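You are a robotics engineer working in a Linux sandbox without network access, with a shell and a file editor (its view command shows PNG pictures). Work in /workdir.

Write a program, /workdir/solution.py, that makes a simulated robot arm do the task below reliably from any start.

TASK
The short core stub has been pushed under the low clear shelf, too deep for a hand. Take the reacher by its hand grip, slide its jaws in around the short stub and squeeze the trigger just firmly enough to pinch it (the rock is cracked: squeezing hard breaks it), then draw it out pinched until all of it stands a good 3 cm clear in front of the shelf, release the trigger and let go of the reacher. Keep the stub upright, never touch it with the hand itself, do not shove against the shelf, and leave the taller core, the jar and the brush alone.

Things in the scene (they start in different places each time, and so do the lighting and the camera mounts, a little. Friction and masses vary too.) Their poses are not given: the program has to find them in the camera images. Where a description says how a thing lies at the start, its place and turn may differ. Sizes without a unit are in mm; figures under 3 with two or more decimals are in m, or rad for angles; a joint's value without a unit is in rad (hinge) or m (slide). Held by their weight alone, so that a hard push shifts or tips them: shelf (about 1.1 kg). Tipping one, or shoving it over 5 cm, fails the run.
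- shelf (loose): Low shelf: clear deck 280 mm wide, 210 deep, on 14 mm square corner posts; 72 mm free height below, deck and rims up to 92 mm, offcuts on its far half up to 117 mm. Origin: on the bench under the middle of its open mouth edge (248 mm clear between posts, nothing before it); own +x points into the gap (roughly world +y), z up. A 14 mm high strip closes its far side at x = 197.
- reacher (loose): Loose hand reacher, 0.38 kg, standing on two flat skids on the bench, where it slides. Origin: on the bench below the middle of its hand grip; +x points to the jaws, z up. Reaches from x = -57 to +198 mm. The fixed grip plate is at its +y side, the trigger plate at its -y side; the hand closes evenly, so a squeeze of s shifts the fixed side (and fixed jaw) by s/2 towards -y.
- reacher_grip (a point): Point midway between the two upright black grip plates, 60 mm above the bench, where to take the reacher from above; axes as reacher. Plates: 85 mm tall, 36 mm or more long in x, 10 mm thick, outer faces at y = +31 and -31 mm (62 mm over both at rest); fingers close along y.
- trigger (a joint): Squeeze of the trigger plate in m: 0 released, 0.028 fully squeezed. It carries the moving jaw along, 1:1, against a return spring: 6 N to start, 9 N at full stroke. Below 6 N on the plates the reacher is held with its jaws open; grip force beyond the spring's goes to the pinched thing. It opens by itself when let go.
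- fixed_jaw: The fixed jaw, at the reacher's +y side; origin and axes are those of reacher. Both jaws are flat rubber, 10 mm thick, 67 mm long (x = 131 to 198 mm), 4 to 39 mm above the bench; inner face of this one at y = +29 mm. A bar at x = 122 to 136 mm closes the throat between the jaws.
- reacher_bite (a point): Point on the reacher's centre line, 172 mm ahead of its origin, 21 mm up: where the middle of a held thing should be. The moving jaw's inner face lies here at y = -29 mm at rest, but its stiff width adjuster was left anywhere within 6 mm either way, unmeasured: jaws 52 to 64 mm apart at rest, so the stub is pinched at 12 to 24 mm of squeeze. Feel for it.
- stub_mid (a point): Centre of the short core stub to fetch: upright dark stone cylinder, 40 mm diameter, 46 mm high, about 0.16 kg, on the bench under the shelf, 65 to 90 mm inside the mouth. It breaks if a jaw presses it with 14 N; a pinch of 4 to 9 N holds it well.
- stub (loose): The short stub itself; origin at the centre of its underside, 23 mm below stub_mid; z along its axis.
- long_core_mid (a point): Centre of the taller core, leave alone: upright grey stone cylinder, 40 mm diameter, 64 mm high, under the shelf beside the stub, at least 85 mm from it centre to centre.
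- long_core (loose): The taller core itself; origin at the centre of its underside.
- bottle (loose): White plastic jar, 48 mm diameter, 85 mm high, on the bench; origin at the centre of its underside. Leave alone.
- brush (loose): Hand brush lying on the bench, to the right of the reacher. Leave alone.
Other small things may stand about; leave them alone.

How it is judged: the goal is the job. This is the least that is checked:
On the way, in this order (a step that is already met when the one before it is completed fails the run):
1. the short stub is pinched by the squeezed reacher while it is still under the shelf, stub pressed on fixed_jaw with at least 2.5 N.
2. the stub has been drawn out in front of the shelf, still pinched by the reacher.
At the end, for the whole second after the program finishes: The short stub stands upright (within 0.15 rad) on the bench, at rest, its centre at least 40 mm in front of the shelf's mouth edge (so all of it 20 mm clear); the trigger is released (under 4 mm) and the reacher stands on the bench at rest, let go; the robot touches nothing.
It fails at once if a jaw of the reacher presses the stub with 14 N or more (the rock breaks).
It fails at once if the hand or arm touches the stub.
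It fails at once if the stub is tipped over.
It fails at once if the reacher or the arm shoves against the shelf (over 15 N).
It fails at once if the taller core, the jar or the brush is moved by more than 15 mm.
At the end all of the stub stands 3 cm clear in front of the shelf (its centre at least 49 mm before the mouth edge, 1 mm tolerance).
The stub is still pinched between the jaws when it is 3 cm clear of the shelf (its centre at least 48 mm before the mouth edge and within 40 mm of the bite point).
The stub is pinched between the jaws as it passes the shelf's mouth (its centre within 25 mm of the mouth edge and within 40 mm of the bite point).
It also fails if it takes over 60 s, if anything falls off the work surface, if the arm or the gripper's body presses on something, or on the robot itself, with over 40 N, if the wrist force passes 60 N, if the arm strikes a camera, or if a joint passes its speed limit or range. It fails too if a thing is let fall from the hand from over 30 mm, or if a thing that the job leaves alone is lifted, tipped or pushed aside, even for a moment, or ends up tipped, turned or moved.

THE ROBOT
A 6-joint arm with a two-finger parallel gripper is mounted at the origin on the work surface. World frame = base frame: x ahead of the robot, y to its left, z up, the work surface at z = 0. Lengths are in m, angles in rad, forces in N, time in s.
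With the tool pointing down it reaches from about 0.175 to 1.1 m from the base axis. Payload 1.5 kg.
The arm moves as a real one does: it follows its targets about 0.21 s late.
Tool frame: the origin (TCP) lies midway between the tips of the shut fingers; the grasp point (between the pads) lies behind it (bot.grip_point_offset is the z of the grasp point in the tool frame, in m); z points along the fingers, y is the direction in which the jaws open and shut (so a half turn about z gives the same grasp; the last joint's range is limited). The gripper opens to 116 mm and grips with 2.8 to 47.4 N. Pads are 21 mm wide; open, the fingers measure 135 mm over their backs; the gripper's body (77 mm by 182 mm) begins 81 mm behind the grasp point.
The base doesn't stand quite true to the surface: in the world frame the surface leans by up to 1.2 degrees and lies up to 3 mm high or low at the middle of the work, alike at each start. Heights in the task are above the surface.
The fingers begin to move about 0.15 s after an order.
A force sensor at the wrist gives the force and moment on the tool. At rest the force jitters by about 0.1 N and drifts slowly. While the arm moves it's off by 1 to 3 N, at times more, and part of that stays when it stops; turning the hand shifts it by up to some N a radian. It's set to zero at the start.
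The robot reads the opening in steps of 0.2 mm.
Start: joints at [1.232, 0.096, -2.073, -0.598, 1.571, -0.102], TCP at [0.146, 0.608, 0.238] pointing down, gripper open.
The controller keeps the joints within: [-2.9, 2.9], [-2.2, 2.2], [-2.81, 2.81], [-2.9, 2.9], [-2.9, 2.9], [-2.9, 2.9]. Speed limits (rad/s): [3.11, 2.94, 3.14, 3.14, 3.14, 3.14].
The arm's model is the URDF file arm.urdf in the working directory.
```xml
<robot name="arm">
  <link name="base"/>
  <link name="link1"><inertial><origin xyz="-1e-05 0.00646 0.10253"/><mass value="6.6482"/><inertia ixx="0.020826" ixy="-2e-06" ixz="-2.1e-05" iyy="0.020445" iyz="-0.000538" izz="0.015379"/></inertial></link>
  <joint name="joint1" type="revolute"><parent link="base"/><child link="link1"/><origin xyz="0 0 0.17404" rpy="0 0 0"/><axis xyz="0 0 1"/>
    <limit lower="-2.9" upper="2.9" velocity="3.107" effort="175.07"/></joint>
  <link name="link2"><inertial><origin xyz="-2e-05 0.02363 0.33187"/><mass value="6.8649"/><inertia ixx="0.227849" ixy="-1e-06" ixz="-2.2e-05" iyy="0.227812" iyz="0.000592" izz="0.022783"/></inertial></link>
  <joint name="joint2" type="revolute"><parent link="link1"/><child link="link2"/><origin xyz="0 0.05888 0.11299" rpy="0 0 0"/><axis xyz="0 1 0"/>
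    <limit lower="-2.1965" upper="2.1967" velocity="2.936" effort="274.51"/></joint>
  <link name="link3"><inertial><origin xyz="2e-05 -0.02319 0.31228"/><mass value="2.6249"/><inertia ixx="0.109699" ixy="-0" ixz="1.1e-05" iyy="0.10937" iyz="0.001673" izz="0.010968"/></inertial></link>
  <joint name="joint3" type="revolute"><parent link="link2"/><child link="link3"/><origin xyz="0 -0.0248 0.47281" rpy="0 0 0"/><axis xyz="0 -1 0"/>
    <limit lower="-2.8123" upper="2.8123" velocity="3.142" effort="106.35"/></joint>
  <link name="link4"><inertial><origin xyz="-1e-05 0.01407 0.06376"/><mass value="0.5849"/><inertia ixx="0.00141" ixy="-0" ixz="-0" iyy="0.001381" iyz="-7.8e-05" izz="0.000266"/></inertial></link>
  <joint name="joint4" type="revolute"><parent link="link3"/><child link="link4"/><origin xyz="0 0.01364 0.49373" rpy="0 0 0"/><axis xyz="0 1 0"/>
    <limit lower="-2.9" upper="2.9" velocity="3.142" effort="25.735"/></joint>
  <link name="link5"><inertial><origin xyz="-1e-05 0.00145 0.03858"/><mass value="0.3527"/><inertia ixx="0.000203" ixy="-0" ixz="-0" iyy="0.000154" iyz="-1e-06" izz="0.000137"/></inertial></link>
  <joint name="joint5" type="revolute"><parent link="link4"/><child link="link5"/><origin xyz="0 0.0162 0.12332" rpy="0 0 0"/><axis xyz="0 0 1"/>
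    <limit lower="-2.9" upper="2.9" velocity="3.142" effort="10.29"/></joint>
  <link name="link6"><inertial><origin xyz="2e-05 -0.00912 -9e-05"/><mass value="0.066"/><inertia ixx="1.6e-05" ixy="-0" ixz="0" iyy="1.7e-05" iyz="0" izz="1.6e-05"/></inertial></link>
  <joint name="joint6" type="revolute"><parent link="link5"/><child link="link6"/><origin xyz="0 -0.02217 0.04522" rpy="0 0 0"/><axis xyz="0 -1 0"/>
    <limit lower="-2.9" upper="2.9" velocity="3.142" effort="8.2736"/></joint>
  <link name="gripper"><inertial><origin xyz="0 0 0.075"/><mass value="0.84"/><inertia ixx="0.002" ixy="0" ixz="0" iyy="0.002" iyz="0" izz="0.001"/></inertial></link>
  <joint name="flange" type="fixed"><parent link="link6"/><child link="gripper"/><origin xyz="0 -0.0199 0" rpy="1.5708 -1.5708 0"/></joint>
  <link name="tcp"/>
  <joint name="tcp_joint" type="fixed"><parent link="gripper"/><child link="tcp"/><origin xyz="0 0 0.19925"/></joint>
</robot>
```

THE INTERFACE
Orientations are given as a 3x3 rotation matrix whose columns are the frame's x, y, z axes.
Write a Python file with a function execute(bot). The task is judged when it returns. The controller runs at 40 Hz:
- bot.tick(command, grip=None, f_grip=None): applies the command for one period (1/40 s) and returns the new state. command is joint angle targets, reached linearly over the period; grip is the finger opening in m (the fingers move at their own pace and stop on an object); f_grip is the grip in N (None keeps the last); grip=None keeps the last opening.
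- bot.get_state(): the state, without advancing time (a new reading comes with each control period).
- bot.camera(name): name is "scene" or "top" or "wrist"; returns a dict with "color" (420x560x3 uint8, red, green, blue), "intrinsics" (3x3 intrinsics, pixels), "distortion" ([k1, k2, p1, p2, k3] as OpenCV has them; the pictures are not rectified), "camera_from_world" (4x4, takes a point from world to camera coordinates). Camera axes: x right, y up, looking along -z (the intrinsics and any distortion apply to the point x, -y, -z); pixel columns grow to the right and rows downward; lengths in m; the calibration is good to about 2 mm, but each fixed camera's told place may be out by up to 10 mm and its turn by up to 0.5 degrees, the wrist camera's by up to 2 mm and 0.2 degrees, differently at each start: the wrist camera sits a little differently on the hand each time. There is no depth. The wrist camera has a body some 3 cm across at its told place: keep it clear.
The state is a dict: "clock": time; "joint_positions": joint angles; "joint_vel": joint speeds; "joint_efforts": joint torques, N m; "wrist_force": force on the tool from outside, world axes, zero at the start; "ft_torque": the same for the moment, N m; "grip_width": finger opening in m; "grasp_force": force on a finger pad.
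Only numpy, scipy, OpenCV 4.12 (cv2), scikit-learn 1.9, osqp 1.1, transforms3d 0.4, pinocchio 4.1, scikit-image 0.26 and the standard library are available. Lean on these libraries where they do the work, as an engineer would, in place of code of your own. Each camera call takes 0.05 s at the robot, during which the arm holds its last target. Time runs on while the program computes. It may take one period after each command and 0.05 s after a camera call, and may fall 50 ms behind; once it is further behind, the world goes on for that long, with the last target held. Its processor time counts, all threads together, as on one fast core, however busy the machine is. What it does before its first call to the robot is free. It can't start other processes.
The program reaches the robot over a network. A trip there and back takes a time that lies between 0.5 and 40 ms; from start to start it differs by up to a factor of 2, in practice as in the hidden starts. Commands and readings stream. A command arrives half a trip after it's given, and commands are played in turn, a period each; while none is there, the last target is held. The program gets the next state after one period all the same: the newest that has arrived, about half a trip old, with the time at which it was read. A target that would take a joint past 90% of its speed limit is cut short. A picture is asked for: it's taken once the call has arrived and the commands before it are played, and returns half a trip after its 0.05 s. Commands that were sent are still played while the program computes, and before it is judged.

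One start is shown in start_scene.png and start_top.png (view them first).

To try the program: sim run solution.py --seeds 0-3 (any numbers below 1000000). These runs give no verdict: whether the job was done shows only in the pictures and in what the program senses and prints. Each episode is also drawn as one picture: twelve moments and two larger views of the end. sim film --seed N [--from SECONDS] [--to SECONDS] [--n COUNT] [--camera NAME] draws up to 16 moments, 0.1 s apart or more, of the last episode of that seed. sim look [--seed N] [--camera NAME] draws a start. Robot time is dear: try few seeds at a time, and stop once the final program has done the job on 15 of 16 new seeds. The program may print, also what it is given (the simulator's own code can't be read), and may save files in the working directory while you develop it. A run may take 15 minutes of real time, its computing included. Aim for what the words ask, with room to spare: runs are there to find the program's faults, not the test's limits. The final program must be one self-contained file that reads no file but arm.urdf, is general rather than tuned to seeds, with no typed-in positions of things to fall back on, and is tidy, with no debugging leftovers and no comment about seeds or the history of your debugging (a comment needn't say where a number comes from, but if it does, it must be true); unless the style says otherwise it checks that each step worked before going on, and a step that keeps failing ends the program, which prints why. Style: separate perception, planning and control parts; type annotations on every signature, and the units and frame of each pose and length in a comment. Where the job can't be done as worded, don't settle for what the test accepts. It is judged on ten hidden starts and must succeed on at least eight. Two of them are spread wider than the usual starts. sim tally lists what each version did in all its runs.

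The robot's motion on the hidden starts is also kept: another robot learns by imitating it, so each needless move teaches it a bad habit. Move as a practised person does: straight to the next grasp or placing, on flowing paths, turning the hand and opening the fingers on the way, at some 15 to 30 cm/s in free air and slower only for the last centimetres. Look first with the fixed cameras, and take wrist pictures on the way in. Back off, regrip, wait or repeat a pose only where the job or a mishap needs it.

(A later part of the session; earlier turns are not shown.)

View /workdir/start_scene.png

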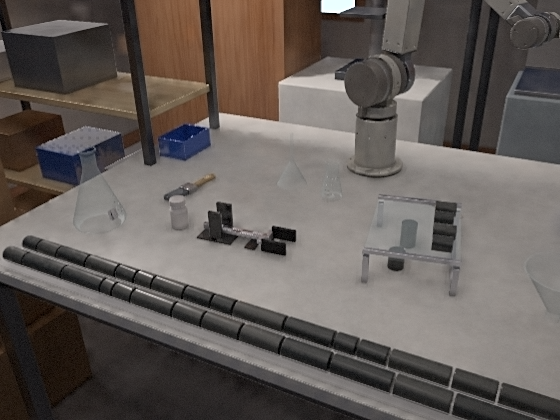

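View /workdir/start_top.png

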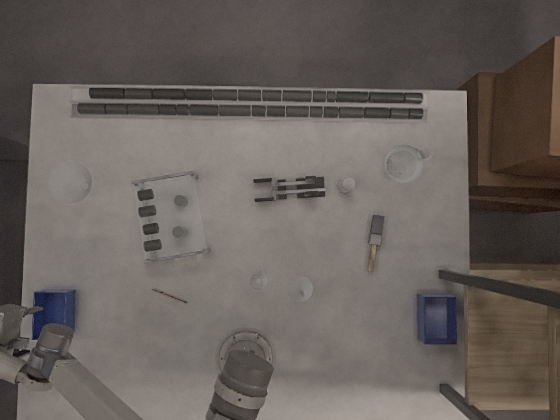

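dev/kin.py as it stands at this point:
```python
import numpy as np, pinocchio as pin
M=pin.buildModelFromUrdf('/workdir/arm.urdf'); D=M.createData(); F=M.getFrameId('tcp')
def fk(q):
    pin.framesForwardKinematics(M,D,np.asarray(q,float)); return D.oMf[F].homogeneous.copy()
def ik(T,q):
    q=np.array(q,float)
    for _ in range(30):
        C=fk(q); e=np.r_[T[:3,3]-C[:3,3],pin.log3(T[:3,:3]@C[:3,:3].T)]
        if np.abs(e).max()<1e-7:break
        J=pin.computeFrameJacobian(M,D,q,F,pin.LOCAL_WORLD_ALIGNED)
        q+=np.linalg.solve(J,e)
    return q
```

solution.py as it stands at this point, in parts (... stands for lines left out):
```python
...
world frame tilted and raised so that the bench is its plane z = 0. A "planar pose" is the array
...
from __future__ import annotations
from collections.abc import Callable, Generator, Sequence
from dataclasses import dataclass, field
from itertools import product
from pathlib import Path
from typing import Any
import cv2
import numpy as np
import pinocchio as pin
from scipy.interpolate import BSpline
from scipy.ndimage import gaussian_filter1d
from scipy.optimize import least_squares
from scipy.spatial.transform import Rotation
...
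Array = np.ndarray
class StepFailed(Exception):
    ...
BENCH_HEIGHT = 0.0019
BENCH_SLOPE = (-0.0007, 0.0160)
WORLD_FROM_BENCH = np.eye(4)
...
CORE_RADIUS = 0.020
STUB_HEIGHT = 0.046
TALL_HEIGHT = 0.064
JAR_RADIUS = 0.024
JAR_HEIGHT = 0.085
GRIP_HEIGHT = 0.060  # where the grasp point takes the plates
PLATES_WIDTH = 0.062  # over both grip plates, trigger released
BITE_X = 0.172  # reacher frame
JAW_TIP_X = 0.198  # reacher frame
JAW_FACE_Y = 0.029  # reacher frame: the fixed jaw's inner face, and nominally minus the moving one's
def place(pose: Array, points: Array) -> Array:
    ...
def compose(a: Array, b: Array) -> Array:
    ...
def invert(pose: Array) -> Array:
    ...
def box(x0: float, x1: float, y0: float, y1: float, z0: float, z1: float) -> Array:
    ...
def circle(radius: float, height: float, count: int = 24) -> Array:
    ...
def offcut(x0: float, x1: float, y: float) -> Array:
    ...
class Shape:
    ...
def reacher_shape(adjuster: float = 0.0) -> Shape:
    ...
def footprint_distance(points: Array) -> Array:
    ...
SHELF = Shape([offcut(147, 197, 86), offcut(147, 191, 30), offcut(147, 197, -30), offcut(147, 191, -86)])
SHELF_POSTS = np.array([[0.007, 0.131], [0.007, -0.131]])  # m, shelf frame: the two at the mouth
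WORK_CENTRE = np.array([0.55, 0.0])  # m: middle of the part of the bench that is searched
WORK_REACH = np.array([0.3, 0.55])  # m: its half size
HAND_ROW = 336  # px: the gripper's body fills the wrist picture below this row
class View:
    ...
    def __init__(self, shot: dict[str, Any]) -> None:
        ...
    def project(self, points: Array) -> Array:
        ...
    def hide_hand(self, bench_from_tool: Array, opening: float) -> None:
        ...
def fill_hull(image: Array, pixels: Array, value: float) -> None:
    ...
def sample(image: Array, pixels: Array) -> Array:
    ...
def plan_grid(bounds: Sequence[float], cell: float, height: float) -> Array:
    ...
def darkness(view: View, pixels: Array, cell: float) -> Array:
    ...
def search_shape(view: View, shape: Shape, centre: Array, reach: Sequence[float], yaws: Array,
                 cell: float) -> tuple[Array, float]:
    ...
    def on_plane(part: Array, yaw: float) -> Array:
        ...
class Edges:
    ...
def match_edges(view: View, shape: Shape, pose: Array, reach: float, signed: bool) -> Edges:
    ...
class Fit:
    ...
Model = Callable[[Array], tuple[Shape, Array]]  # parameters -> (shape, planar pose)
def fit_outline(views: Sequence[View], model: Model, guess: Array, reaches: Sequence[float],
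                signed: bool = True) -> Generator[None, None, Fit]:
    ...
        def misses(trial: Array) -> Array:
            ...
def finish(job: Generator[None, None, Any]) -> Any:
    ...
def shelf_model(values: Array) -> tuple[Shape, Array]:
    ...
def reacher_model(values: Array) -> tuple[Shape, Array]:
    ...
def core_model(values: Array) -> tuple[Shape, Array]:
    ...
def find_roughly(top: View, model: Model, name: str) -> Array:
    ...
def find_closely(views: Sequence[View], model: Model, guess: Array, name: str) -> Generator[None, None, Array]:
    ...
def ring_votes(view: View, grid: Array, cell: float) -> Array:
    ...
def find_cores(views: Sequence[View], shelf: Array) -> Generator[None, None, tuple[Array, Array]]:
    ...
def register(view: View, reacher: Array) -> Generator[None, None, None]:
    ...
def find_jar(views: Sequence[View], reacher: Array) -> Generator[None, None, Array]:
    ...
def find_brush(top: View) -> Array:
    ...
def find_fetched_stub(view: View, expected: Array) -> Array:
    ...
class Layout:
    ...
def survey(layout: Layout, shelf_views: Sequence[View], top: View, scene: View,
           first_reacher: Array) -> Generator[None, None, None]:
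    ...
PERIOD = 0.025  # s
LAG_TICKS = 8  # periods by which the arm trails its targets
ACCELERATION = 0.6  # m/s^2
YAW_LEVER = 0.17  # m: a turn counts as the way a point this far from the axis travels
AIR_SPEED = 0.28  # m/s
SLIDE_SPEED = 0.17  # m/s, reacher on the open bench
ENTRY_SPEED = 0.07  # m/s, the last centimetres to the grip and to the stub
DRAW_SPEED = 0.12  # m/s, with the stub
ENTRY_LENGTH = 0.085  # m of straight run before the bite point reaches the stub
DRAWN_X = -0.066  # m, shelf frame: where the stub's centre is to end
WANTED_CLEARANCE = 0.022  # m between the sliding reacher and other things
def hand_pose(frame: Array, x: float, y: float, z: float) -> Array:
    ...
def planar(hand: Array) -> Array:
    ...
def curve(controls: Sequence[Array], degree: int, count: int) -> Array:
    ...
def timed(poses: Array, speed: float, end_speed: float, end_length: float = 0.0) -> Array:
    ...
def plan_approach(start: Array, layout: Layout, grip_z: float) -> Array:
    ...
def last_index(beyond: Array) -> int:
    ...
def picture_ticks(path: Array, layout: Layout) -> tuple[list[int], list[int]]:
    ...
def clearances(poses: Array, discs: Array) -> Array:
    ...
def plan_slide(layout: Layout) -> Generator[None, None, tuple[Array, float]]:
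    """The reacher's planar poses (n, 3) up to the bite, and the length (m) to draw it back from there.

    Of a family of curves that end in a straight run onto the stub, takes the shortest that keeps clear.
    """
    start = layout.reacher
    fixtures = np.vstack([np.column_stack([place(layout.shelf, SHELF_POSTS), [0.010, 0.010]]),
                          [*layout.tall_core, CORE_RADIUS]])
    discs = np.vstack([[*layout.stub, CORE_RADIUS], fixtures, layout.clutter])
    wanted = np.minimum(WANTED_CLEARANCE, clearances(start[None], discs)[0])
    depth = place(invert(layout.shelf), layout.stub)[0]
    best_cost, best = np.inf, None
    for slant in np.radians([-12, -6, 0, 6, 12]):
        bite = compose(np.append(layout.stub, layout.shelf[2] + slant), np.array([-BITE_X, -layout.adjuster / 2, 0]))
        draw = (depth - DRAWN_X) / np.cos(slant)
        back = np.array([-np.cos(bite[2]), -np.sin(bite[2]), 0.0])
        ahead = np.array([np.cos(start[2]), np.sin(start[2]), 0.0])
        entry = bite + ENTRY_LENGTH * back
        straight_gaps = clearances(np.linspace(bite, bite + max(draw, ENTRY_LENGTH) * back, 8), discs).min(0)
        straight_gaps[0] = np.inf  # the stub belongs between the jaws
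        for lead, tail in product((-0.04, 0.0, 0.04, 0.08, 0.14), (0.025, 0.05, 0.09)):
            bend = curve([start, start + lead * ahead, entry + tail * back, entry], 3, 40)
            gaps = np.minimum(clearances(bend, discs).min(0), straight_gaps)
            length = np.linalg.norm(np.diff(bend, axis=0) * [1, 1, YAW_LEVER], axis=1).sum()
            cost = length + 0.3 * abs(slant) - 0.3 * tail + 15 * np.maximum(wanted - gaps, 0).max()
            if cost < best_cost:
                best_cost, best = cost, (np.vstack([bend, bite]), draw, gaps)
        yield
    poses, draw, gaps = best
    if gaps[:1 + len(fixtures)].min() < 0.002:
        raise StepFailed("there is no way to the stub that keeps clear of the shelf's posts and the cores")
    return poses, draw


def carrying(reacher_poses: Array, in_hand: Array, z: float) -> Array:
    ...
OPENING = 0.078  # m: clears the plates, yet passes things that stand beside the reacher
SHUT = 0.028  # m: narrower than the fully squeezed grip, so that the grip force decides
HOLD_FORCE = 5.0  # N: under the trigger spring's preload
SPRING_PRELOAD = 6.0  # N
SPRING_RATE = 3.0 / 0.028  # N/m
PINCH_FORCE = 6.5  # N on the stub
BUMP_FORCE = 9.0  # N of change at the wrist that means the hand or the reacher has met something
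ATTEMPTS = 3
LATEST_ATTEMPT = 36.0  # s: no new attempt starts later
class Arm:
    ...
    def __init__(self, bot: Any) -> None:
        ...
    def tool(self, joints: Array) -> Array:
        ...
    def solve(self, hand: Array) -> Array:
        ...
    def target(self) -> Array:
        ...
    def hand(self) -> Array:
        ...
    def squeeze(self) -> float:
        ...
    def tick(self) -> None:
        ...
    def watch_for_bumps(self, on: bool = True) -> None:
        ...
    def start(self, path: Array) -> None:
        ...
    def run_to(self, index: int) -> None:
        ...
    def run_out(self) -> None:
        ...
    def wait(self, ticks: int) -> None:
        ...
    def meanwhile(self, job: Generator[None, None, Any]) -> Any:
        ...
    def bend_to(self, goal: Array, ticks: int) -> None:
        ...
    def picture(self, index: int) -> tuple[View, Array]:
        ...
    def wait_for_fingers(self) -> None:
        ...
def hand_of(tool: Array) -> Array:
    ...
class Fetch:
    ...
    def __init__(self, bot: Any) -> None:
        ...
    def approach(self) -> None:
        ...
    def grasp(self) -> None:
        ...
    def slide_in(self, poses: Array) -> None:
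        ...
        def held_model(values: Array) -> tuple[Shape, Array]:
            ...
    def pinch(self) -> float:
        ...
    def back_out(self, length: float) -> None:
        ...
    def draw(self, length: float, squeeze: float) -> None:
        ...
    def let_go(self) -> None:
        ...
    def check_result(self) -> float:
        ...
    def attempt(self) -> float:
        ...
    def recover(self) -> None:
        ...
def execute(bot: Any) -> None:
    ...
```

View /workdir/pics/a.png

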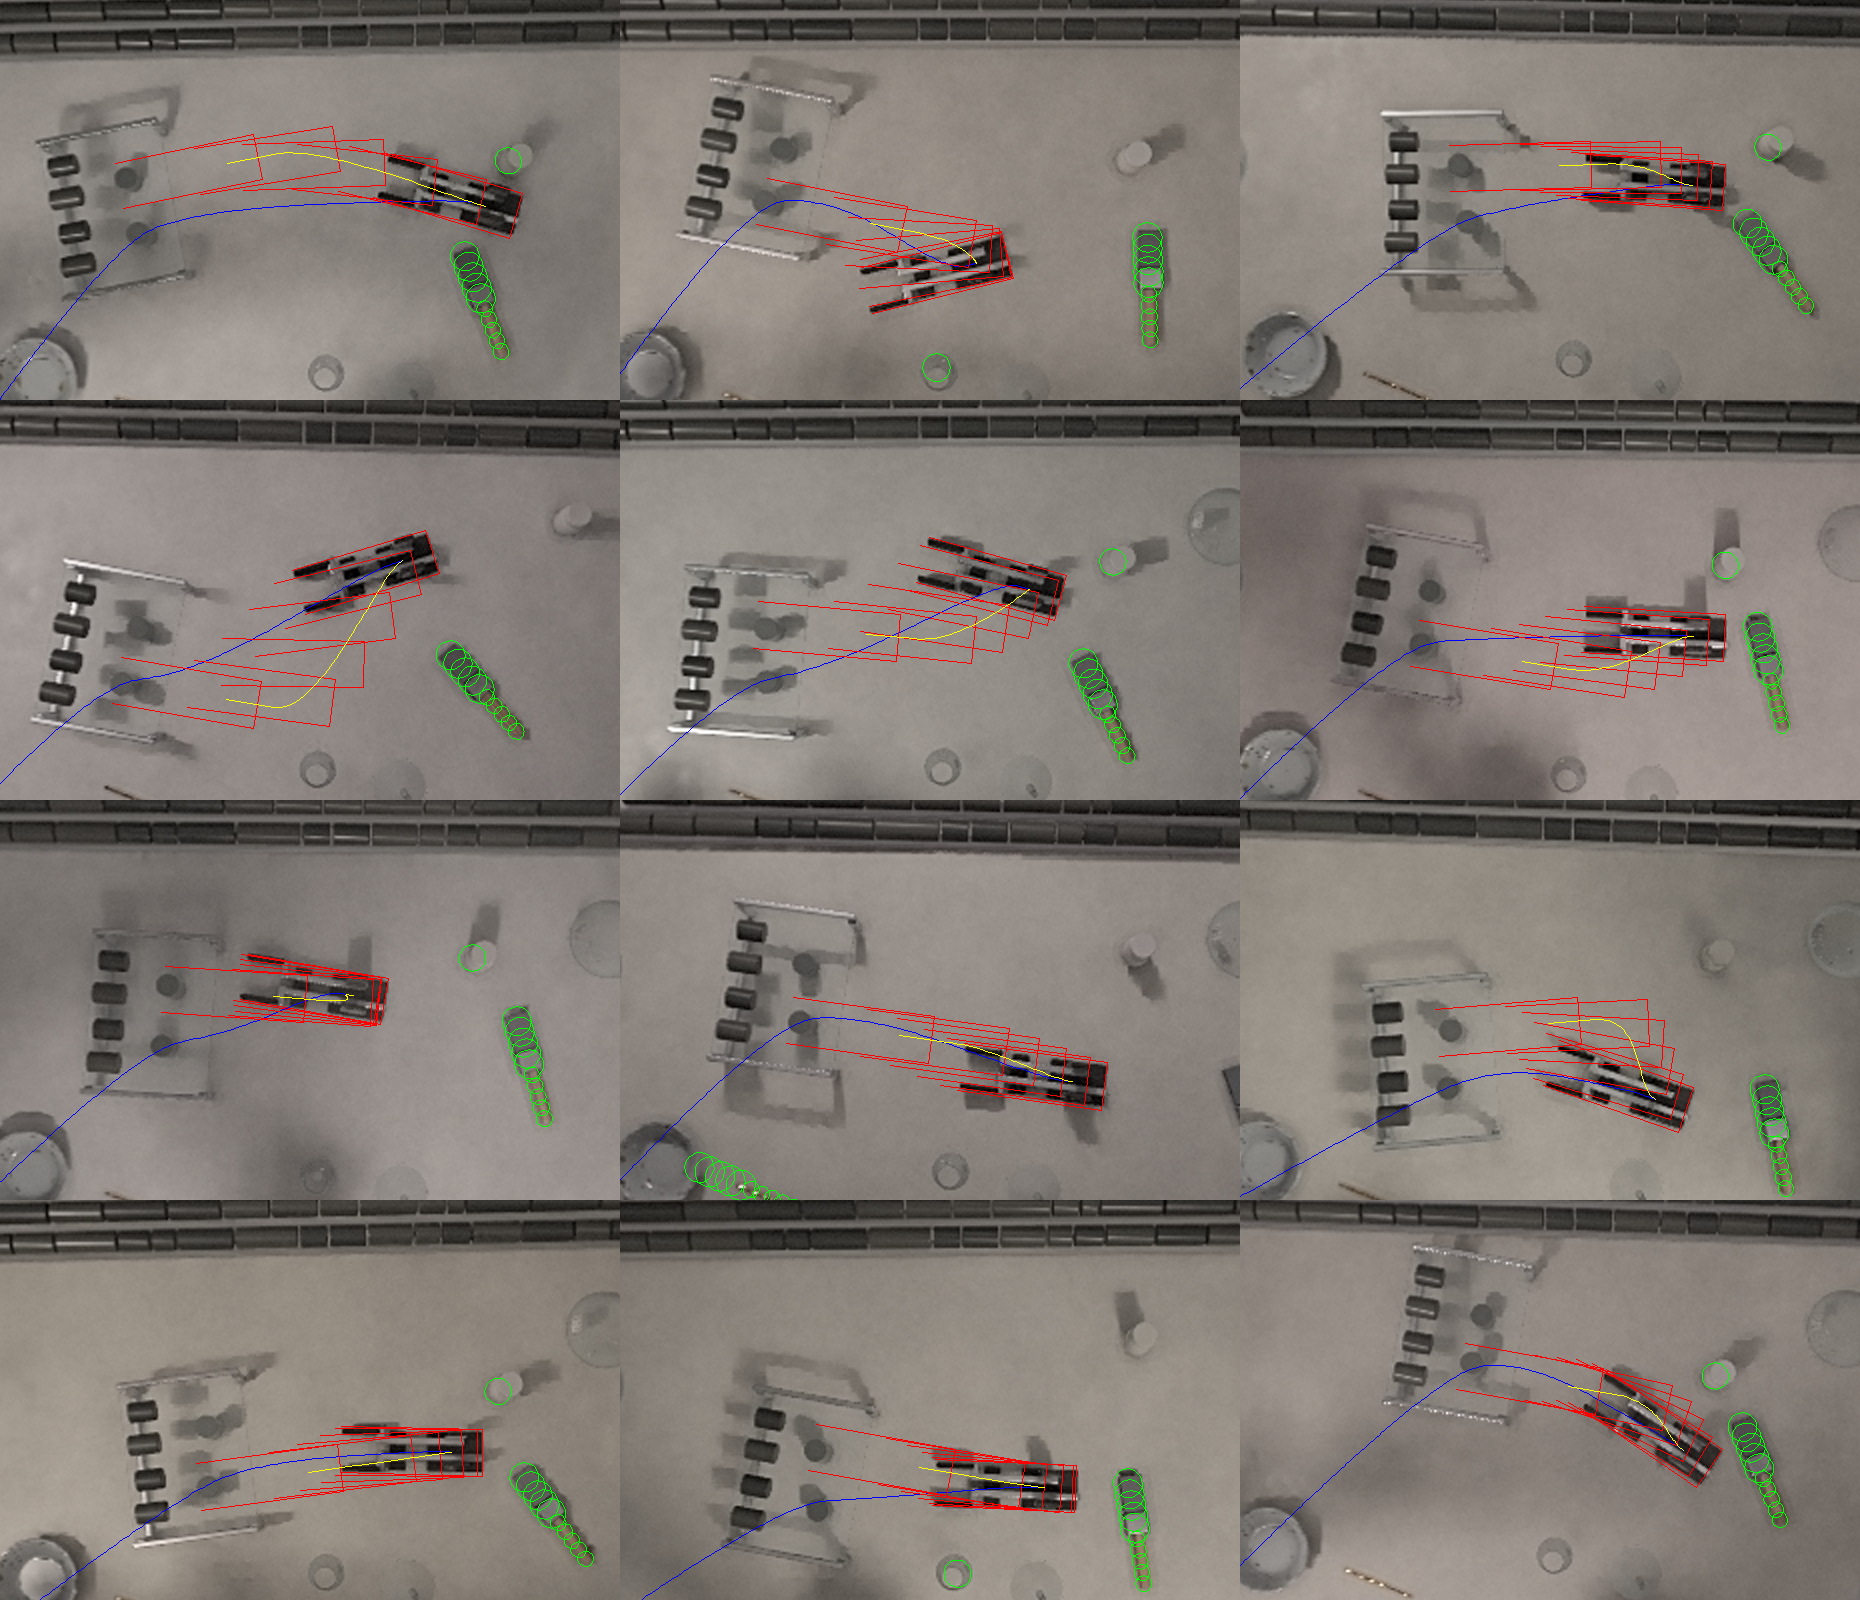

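```bash
cd /workdir; sed -i 's/(0.025, 0.05, 0.09))/(0.01, 0.03, 0.06, 0.09))/; s/- 0.3 \* tail/- 0.1 * tail/' solution.py; python3 dev/mk.py; sim run dev/spy.py --seeds 0
```

```text
seed 0: ran (14.96 s)
  peaks (forces smoothed over 0.04 s; joint_speed as a share of its limit): {'wrist_N': 11.01, 'joint_speed': 0.26}
  printed:
    Done: the stub stands 41 mm clear of the shelf.
    approach@0.2 grasp@5.1 slide_in@5.9 pinch@8.6 draw@10.0 let_go@11.8 check_result@13.6
    support [0.91, 0.84, 0.59, 0.74, 0.84, 0.61] heights [np.float64(41.6), np.float64(61.8)] inhand [ 0.1319  0.3585 17.5515]
    squeeze 18.0 exp 17.5 end 18.0 grasp_force 14.3 stub [ 0.0822 -0.0446] tall [0.0869 0.0536] clutter 11
    r_598_154
seed 0 drawn, picture: /workdir/pics/film_15_0.png
1 run
```

View /workdir/pics/film_15_0.png

```bash
cd /workdir; cat > dev/show.py <<'E'
import sys,pickle;sys.path.insert(0,'.');sys.path.insert(0,'dev')
from solution import *
from kin import fk
np.set_printoptions(precision=1,suppress=True,linewidth=160)
d=pickle.load(open(f'data/{sys.argv[1]}.pkl','rb'));ev={i:n for n,i in d['ev']}
step=int(sys.argv[2]) if len(sys.argv)>2 else 4
prev=None
for i,(q,g,f,st) in enumerate(d['log']):
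    h=hand_of(np.linalg.solve(WORLD_FROM_BENCH,fk(st['joint_positions'])))
    v=0 if prev is None else np.linalg.norm(h[:3]-prev[0][:3])/max(st['clock']-prev[1],1e-3);prev=(h,st['clock'])
    if i in ev: print(ev[i])
    if i%step==0 and i>80: print('%.2f'%st['clock'],h*1e3,'v%.2f'%v,'f%.1f w%.1f gf%.1f'%(f,st['grip_width']*1e3,st['grasp_force']),st['wrist_force'],st['ft_torque']*100)
ims=[c['color'][...,::-1] for n,i,c in d['pics'] if n=='wrist'][1:]
while len(ims)%3: ims.append(ims[0]*0)
cv2.imwrite('pics/a.png',np.vstack([np.hstack(ims[i:i+3]) for i in range(0,len(ims),3)]))
E
python3 dev/show.py r_598_154
```

View /workdir/pics/a.png

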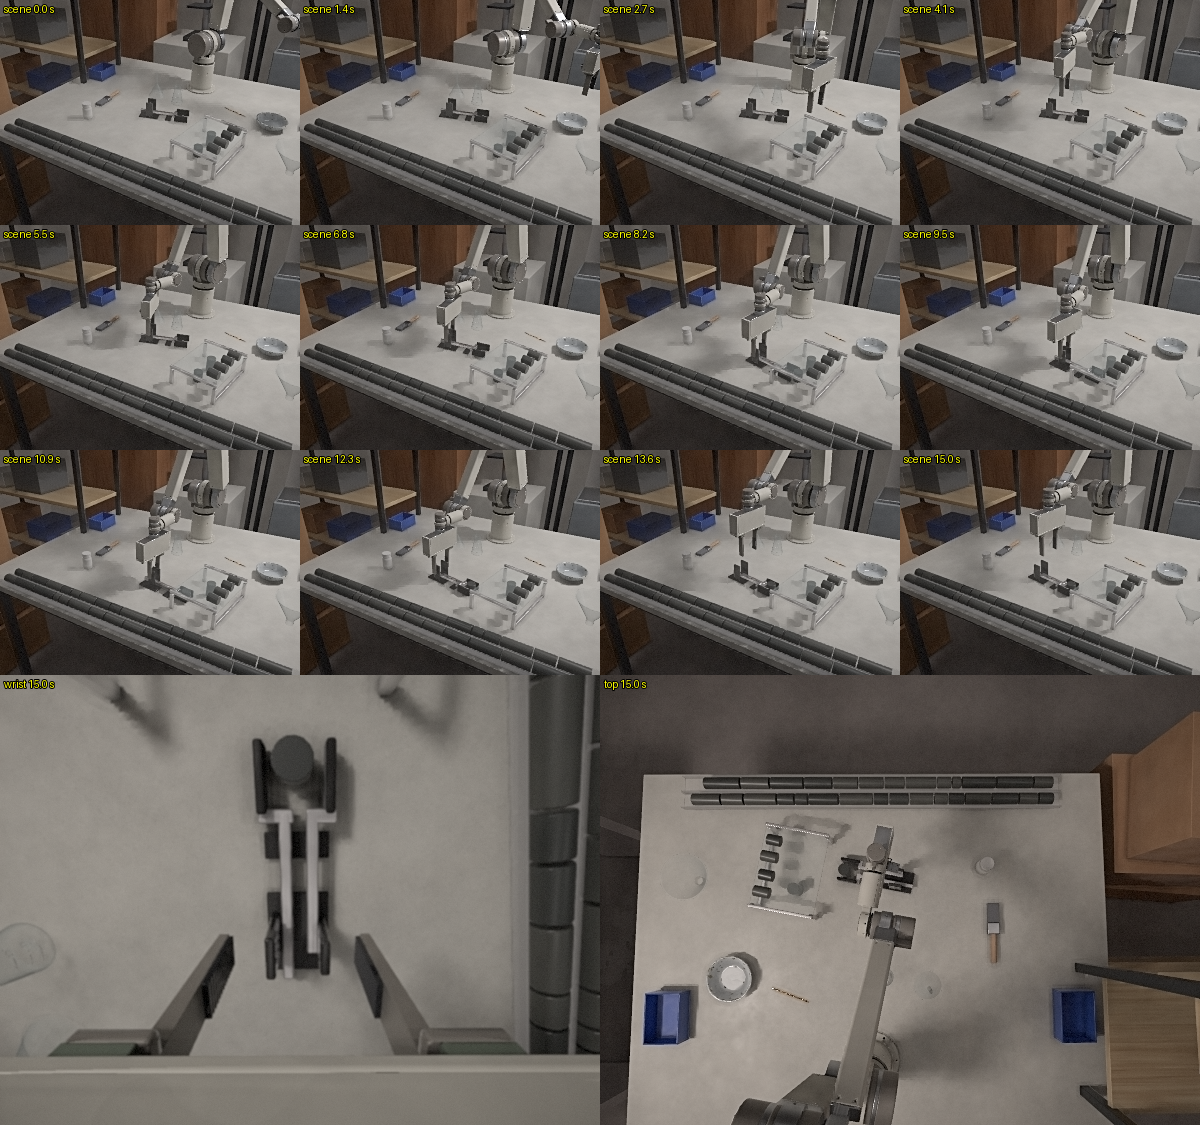

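```text
approach
2.29 [ 494.4  342.   194.4 1355.4] v0.28 f5.0 w78.0 gf0.0 [1.  1.  0.8] [-0.9  0.6 -0.4]
2.39 [ 514.1  322.6  192.5 1356.6] v0.28 f5.0 w78.0 gf0.0 [-0.9 -0.7 -0.6] [0.2 0.3 0. ]
2.49 [ 533.   302.3  190.5 1357.8] v0.28 f5.0 w78.0 gf0.0 [-1.6  0.5 -0.6] [ 0.1 -1.6  0.2]
2.59 [ 550.2  280.7  188.5 1358.9] v0.28 f5.0 w78.0 gf0.0 [-1.2 -0.   0.3] [ 1.2 -1.3 -0.2]
2.69 [ 564.   257.   186.6 1360. ] v0.27 f5.0 w78.0 gf0.0 [-0.8  0.3 -0.8] [-0.7  0.2  0. ]
2.85 [ 578.   220.   185.8 1362.2] v0.21 f5.0 w78.0 gf0.0 [ 1.  -1.2  1. ] [-3.1 -4.2  1. ]
2.95 [ 578.1  199.6  183.4 1371.6] v0.22 f5.0 w78.0 gf0.0 [1.  0.7 0.8] [ 1.9 -2.6 -0.9]
3.12 [ 571.1  161.4  180.4 1395.8] v0.21 f5.0 w78.0 gf0.0 [ 0.2 -0.2 -0.6] [-6.   2.1  0.4]
3.22 [ 566.3  143.3  179.2 1415.5] v0.19 f5.0 w78.0 gf0.0 [-0.8 -0.9  0.8] [ 2.3 -0.5 -1.2]
3.38 [ 554.   109.8  176.6 1460.2] v0.23 f5.0 w78.0 gf0.0 [-1.6 -1.5 -0.6] [-6.6  3.  -0.1]
3.48 [ 545.4   91.9  174.9 1487.4] v0.19 f5.0 w78.0 gf0.0 [-0.7  0.8 -0.8] [ 0.3  2.4 -0. ]
3.58 [ 536.3   73.2  173.5 1523.7] v0.22 f5.0 w78.0 gf0.0 [-0.1 -0.4 -0.1] [1.4 0.5 0.1]
3.67 [ 524.5   52.7  171.5 1564.2] v0.24 f5.0 w78.0 gf0.0 [-2.4 -0.8  0.1] [0.7 4.  0.7]
3.83 [ 505.4   21.8  167.8 1623.7] v0.20 f5.0 w78.0 gf0.0 [-0.8 -0.7  0.6] [-5.3  8.5 -0.1]
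3.93 [ 496.8    7.4  165.8 1655.8] v0.17 f5.0 w78.0 gf0.0 [-2.4  1.1 -0.9] [1.6 6.  0.2]
4.03 [ 488.3   -8.2  163.2 1689.6] v0.19 f5.0 w78.0 gf0.0 [-2.6  0.7  1.1] [ 0.7  5.4 -0.3]
4.13 [ 478.9  -25.   159.3 1722. ] v0.20 f5.0 w78.0 gf0.0 [-1.9 -2.8 -0.3] [0.3 6.  0.2]
4.29 [ 464.7  -50.   151.4 1760.6] v0.16 f5.0 w78.0 gf0.0 [-2.7  0.   0.2] [-3.4 10.2 -0.1]
4.39 [ 459.6  -62.3  148.  1779.8] v0.13 f5.0 w78.0 gf0.0 [-3.4  1.2  0.2] [-1.   9.8 -0.1]
4.49 [ 457.1  -74.5  143.  1793.2] v0.14 f5.0 w78.0 gf0.0 [-2.3  0.8  0.1] [-2.4 10.1  0.6]
4.59 [ 456.4  -85.1  133.7 1800.6] v0.14 f5.0 w78.0 gf0.0 [-1.9 -0.3 -0.7] [-2.5 11.7  0.1]
4.69 [ 457.1  -93.2  122.7 1804.9] v0.13 f5.0 w78.0 gf0.0 [-3.  -1.5  0.5] [-3.5 10.1  0.2]
4.79 [ 458.2  -99.2  111.7 1807.6] v0.12 f5.0 w78.0 gf0.0 [-2.6 -0.5 -0.4] [-2.9 10.1  0.1]
4.89 [ 459.1 -103.4  101.4 1809.1] v0.11 f5.0 w78.0 gf0.0 [-2.1 -0.4  0.6] [-2.2  9.  -0.8]
4.99 [ 459.7 -106.2   92.2 1809.8] v0.09 f5.0 w78.0 gf0.0 [-1.4 -0.2  0.3] [-1.4  9.   0.5]
5.09 [ 460.  -107.8   83.4 1810.7] v0.09 f5.0 w78.0 gf0.0 [-2.9 -0.  -0.9] [-2.4  9.4  0.2]
grasp
5.19 [ 460.  -108.5   74.9 1811.6] v0.08 f5.0 w78.0 gf0.0 [-2.9 -1.5 -0.2] [-2.3  9.2  0.2]
5.29 [ 460.  -109.    66.9 1812.3] v0.08 f5.0 w78.0 gf0.0 [-1.9 -0.7 -0.3] [-1.3  8.6  0.3]
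5.39 [ 460.  -109.3   59.5 1812.6] v0.07 f5.0 w78.0 gf0.0 [-2.8  0.6 -0.5] [-2.4  7.1  0.4]
5.49 [ 459.6 -109.5   53.4 1812.7] v0.05 f5.0 w78.0 gf0.0 [-2.6 -0.5  0.4] [-1.8  8.1  0.9]
5.59 [ 459.4 -109.6   50.  1812.7] v0.02 f5.0 w78.0 gf0.0 [-2.9  0.3  0.2] [-1.6  9.5  0.1]
5.69 [ 459.6 -109.7   49.1 1812.7] v0.00 f5.0 w77.6 gf0.0 [-2.4 -0.1  0.3] [-2.6  8.1 -0.3]
5.79 [ 459.9 -109.9   49.1 1812.8] v0.00 f5.0 w67.8 gf0.0 [-2.3 -0.3  0.3] [-0.7  8.5 -0.4]
5.89 [ 460.  -109.9   49.1 1812.8] v0.00 f5.0 w61.9 gf5.0 [-4.2  0.7  3.5] [13.8 50.6  2. ]
slide_in
5.99 [ 460.1 -110.    49.1 1812.8] v0.00 f5.0 w61.9 gf5.0 [-4.4  1.2  5.3] [19.3 67.4  5.1]
6.09 [ 460.2 -110.    49.1 1812.8] v0.00 f5.0 w61.9 gf5.0 [-4.7  1.2  6.5] [21.5 73.7  4.9]
6.19 [ 460.2 -110.    49.  1812.1] v0.00 f5.0 w61.9 gf5.0 [-5.4  0.7 10. ] [18.1 77.1  9. ]
6.29 [ 460.3 -110.1   48.2 1798.9] v0.01 f5.0 w62.1 gf5.0 [-6.9 -2.3 10.4] [-30.2  96.7  17.5]
6.39 [ 464.9 -108.    47.7 1776.4] v0.08 f5.0 w62.1 gf5.0 [-5.8 -1.7  7.4] [-27.6  92.1  15.9]
6.49 [ 474.8 -103.5   47.7 1746.4] v0.12 f5.0 w62.1 gf5.0 [-6.6 -1.6  6.5] [-29.3  86.6  14.6]
6.59 [ 487.3  -97.5   47.7 1711.2] v0.14 f5.0 w62.1 gf5.0 [-5.3 -2.2  6.3] [-27.4  81.4  12.9]
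6.69 [ 500.7  -90.8   47.7 1673.1] v0.15 f5.0 w62.1 gf5.0 [-2.  -1.4  7.9] [-25.4  78.6  12.1]
6.79 [ 514.4  -83.9   47.7 1633.7] v0.15 f5.0 w62.1 gf5.0 [-4.5 -2.3  7.4] [-26.1  82.9  12.7]
6.89 [ 528.2  -76.8   47.7 1593.8] v0.15 f5.0 w62.1 gf5.0 [-4.1 -2.1  9.6] [-27.9  83.5  14.2]
6.99 [ 542.   -69.7   47.7 1553.7] v0.16 f5.0 w62.1 gf5.0 [-3.6 -2.   8.7] [-27.4  82.3  14.3]
7.09 [ 555.7  -62.4   47.7 1513.8] v0.15 f5.0 w62.1 gf5.0 [-4.4 -1.2  9. ] [-28.2  80.2  13.4]
7.19 [ 569.2  -55.    47.7 1475. ] v0.15 f5.0 w62.1 gf5.0 [-3.6 -1.1  9.3] [-25.6  74.9  11.7]
7.35 [ 588.7  -43.6   47.7 1421.1] v0.13 f5.0 w62.1 gf5.0 [-1.3 -1.6  7.7] [-20.9  63.7   9.5]
7.45 [ 597.1  -37.8   47.7 1398.6] v0.09 f5.0 w62.1 gf5.0 [-2.8 -1.   7.2] [-35.7  61.8   9.1]
7.55 [ 603.   -30.7   47.7 1382.6] v0.09 f5.0 w62.1 gf5.0 [-0.6 -2.3  5.7] [-42.   43.    6.4]
7.65 [ 607.1  -21.7   47.7 1372.2] v0.10 f5.0 w62.1 gf5.0 [-1.8 -2.9  5.3] [-42.6  33.6   6.3]
7.75 [ 609.8  -12.4   47.7 1364. ] v0.09 f5.0 w62.1 gf5.0 [-1.6 -2.1  6. ] [-40.3  30.9   6.3]
7.85 [ 611.9   -3.9   47.7 1358.7] v0.08 f5.0 w62.1 gf5.0 [-0.1 -2.2  5.9] [-40.3  30.    4.9]
7.95 [ 613.6    3.7   47.7 1356. ] v0.07 f5.0 w62.1 gf5.0 [-1.1 -2.2  5.8] [-41.   30.    6.1]
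8.05 [ 615.1   10.8   47.7 1354.8] v0.07 f5.0 w62.1 gf5.0 [-0.8 -2.   4.8] [-41.3  26.7   4.6]
8.15 [ 616.6   17.7   47.7 1354.2] v0.07 f5.0 w62.1 gf5.0 [-1.5 -3.1  5.3] [-42.3  29.1   4.7]
8.25 [ 618.    24.5   47.7 1354. ] v0.07 f5.0 w62.1 gf5.0 [-0.5 -3.2  5.5] [-43.   28.7   5.3]
8.35 [ 619.4   31.4   47.7 1353.8] v0.07 f5.0 w62.1 gf5.0 [-1.4 -3.5  6.1] [-40.7  26.7   4.8]
8.45 [ 620.8   38.2   47.7 1353.9] v0.07 f5.0 w62.1 gf5.0 [-1.6 -2.7  5.8] [-42.   28.6   3.9]
8.55 [ 622.1   44.4   47.7 1354.3] v0.06 f5.0 w62.1 gf5.0 [-0.3 -2.6  5.2] [-37.8  28.8   3.8]
pinch
8.65 [ 623.    48.6   47.7 1354.9] v0.03 f6.2 w62.1 gf6.2 [-0.7 -3.4  4.9] [-39.4  29.9   5.2]
8.75 [ 623.4   50.5   47.7 1354.9] v0.01 f6.7 w61.9 gf6.7 [-0.9 -2.3  6.5] [-39.   43.7   6.1]
8.85 [ 623.4   51.2   47.7 1354.7] v0.00 f7.2 w61.0 gf7.2 [-2.2 -2.1  7. ] [-36.1  59.7   7.1]
8.95 [ 623.4   51.4   47.7 1354.5] v0.00 f7.7 w60.6 gf7.7 [-3.1 -2.   8.2] [-27.9  75.2   8. ]
9.05 [ 623.4   51.6   47.7 1354.5] v0.00 f8.2 w59.9 gf8.1 [-3.6 -1.4  9.2] [-14.3  89.    8.7]
9.15 [ 623.3   51.8   47.7 1354.7] v0.00 f8.6 w58.6 gf8.6 [-3.8 -0.3  9.6] [ 5.9 95.1 10.3]
9.25 [ 623.3   52.    47.7 1355. ] v0.00 f9.1 w55.2 gf9.1 [-3.8  0.2  9.5] [14.1 86.9 10.5]
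9.35 [ 623.3   52.2   47.7 1355.1] v0.00 f9.6 w51.1 gf9.6 [-3.5  0.4  9.3] [17.4 82.2 10.3]
9.45 [ 623.4   52.2   47.7 1354.4] v0.00 f11.2 w44.2 gf11.1 [ 0.3 -0.2  5.8] [-0.6 -6.9 -8.1]
9.55 [ 623.4   52.2   47.7 1354.4] v0.00 f12.8 w44.2 gf12.7 [-2.  -0.3  5.4] [-2.1 39.5 -4.6]
9.65 [ 623.4   52.2   47.7 1354.4] v0.00 f14.4 w44.0 gf14.3 [-2.2 -0.3  5.6] [-1.4 46.5 -4.3]
9.75 [ 623.4   52.2   47.7 1354.4] v0.00 f14.4 w44.0 gf14.3 [-2.3 -0.3  5.6] [-1.3 45.  -3.4]
9.85 [ 623.4   52.2   47.7 1354.4] v0.00 f14.4 w44.0 gf14.3 [-2.2 -0.2  5.7] [-1.5 44.6 -4.3]
9.95 [ 623.4   52.2   47.7 1354.4] v0.00 f14.4 w44.0 gf14.3 [-2.2 -0.2  5.7] [-1.4 44.2 -3.8]
draw
10.05 [ 623.4   52.2   47.7 1354.4] v0.00 f14.4 w44.0 gf14.3 [-2.3 -0.3  5.6] [-2.1 45.7 -3.9]
10.15 [ 623.4   52.2   47.7 1354.4] v0.00 f14.4 w44.0 gf14.3 [-2.3 -0.3  5.6] [-1.1 45.9 -4.1]
10.25 [ 623.4   52.2   47.7 1354.4] v0.00 f14.4 w44.0 gf14.3 [-2.4 -0.3  5.7] [-1.7 46.3 -4.1]
10.35 [ 623.5   51.2   47.8 1359.4] v0.03 f14.4 w44.0 gf14.3 [-0.2  2.4  2.5] [51.6 -6.3 -0.6]
10.45 [ 623.9   44.7   47.7 1361.8] v0.08 f14.4 w44.0 gf14.3 [-0.3  3.8  3. ] [50.5 -9.9  2.7]
10.55 [ 622.9   34.7   47.7 1361.3] v0.11 f14.4 w44.0 gf14.3 [1.2 3.3 8. ] [ 59.5 -31.3   0.7]
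10.65 [ 620.3   23.3   47.7 1360.8] v0.12 f14.4 w44.0 gf14.3 [ 1.2  3.  10.6] [ 60.3 -47.2   3.9]
10.75 [ 617.7   11.6   47.7 1360.6] v0.12 f14.4 w44.0 gf14.4 [0.3 2.5 9.9] [ 54.4 -46.6   6.5]
10.85 [ 615.2   -0.1   47.7 1360.5] v0.12 f14.4 w44.0 gf14.4 [-0.2  2.7  8.2] [ 55.4 -46.8   6.4]
10.95 [ 612.6  -11.8   47.7 1360.5] v0.12 f14.4 w44.0 gf14.4 [1.4 3.  8.8] [ 54.6 -48.2   5.9]
11.05 [ 610.1  -23.6   47.7 1360.5] v0.12 f14.4 w44.0 gf14.4 [1.9 4.1 9.2] [ 53.6 -48.5   6.7]
11.15 [ 607.6  -35.3   47.7 1360.4] v0.12 f14.4 w44.0 gf14.4 [-0.5  3.9  8.6] [ 54.4 -49.8   6.8]
11.25 [ 605.   -47.    47.7 1360.4] v0.12 f14.4 w44.0 gf14.4 [0.4 4.4 9.5] [ 54.5 -48.9   5.7]
11.35 [ 602.5  -58.8   47.7 1360.4] v0.12 f14.4 w44.0 gf14.4 [-0.3  3.5  9.6] [ 55.  -50.    5.9]
11.45 [ 600.1  -70.    47.7 1360. ] v0.11 f14.4 w44.0 gf14.4 [0.4 2.8 8. ] [ 50.8 -49.1   6.8]
11.55 [ 598.1  -79.1   47.7 1359. ] v0.08 f14.4 w44.0 gf14.4 [0.  3.2 9.2] [ 47.3 -48.6   7.8]
11.65 [ 596.9  -84.4   47.7 1358.5] v0.04 f14.4 w44.0 gf14.4 [ 0.5  3.3 10.1] [ 48.  -48.3   7. ]
let_go
11.75 [ 596.4  -86.6   47.7 1358.7] v0.01 f14.4 w44.0 gf14.4 [0.7 3.1 9.4] [ 49.8 -52.1   6.3]
11.85 [ 596.3  -87.3   47.7 1359.2] v0.00 f14.4 w44.0 gf14.4 [0.5 3.5 9.3] [ 49.5 -52.6   3.9]
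11.95 [ 596.1  -87.8   47.6 1358.9] v0.00 f14.4 w48.6 gf5.9 [ 2.3 -0.1  5.5] [-12.  -56.7  -5.3]
12.05 [ 596.1  -88.2   47.6 1358.2] v0.00 f14.4 w60.3 gf4.5 [ 1.9 -0.3  4.3] [-18.2 -56.8  -6.3]
12.15 [ 594.5  -87.8   46.6 1358.6] v0.03 f14.4 w73.2 gf0.0 [ 0.3 -0.  -0.4] [-0.7  1.2 -0.6]
12.25 [ 593.1  -87.6   46.  1358.6] v0.01 f14.4 w77.4 gf0.0 [-0.3  0.5 -0.2] [0.5 2.6 0.3]
12.35 [ 593.4  -87.7   46.8 1358.6] v0.01 f14.4 w78.0 gf0.0 [-0.   0.5 -0.1] [0.1 1.  0.2]
12.45 [ 593.7  -87.8   47.6 1358.6] v0.01 f14.4 w78.0 gf0.0 [-0.6  0.3  0.3] [-0.1  0.1 -0.1]
12.55 [ 593.8  -87.8   48.  1358.6] v0.00 f14.4 w78.0 gf0.0 [-0.1  0.4  0.2] [-1.   1.  -0.5]
12.65 [ 594.2  -87.9   48.9 1358.7] v0.02 f14.4 w78.0 gf0.0 [-0.1  0.4 -0.1] [-0.7  2.  -0.3]
12.75 [ 593.9  -87.8   51.9 1358.6] v0.04 f14.4 w78.0 gf0.0 [-0.9 -0.1  0.1] [-1.6  0.9  0.1]
12.85 [ 593.1  -87.4   59.1 1358.6] v0.09 f14.4 w78.0 gf0.0 [-0.8  0.1 -0.4] [-1.2  0.1 -0.4]
12.95 [ 592.   -86.9   71.7 1358.6] v0.14 f14.4 w78.0 gf0.0 [-0.1 -0.8  0.5] [-2.  -0.9  0.5]
13.05 [ 590.2  -84.7   88.4 1355.7] v0.19 f14.4 w78.0 gf0.0 [-0.3 -1.1 -0.1] [-4.   2.7 -0.2]
13.15 [ 591.3  -78.8  109.3 1354.6] v0.23 f14.4 w78.0 gf0.0 [ 0.7 -1.  -0.2] [-2.5  1.2  0.3]
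13.25 [ 594.6  -69.8  129.5 1354.8] v0.21 f14.4 w78.0 gf0.0 [0.1 0.4 0.4] [-2.6 -0.6  0.3]
13.35 [ 597.5  -59.5  143.9 1355.5] v0.16 f14.4 w78.0 gf0.0 [ 1.  -0.   0.9] [-1.6  0.3  0.9]
13.45 [ 600.2  -50.1  152.2 1356.8] v0.11 f14.4 w78.0 gf0.0 [-0.4  1.4  1.7] [1.  0.3 0.7]
check_result
13.55 [ 602.4  -43.7  156.3 1358.7] v0.06 f14.4 w78.0 gf0.0 [-0.3  1.   0.3] [ 2.1 -0.5 -0.6]
```

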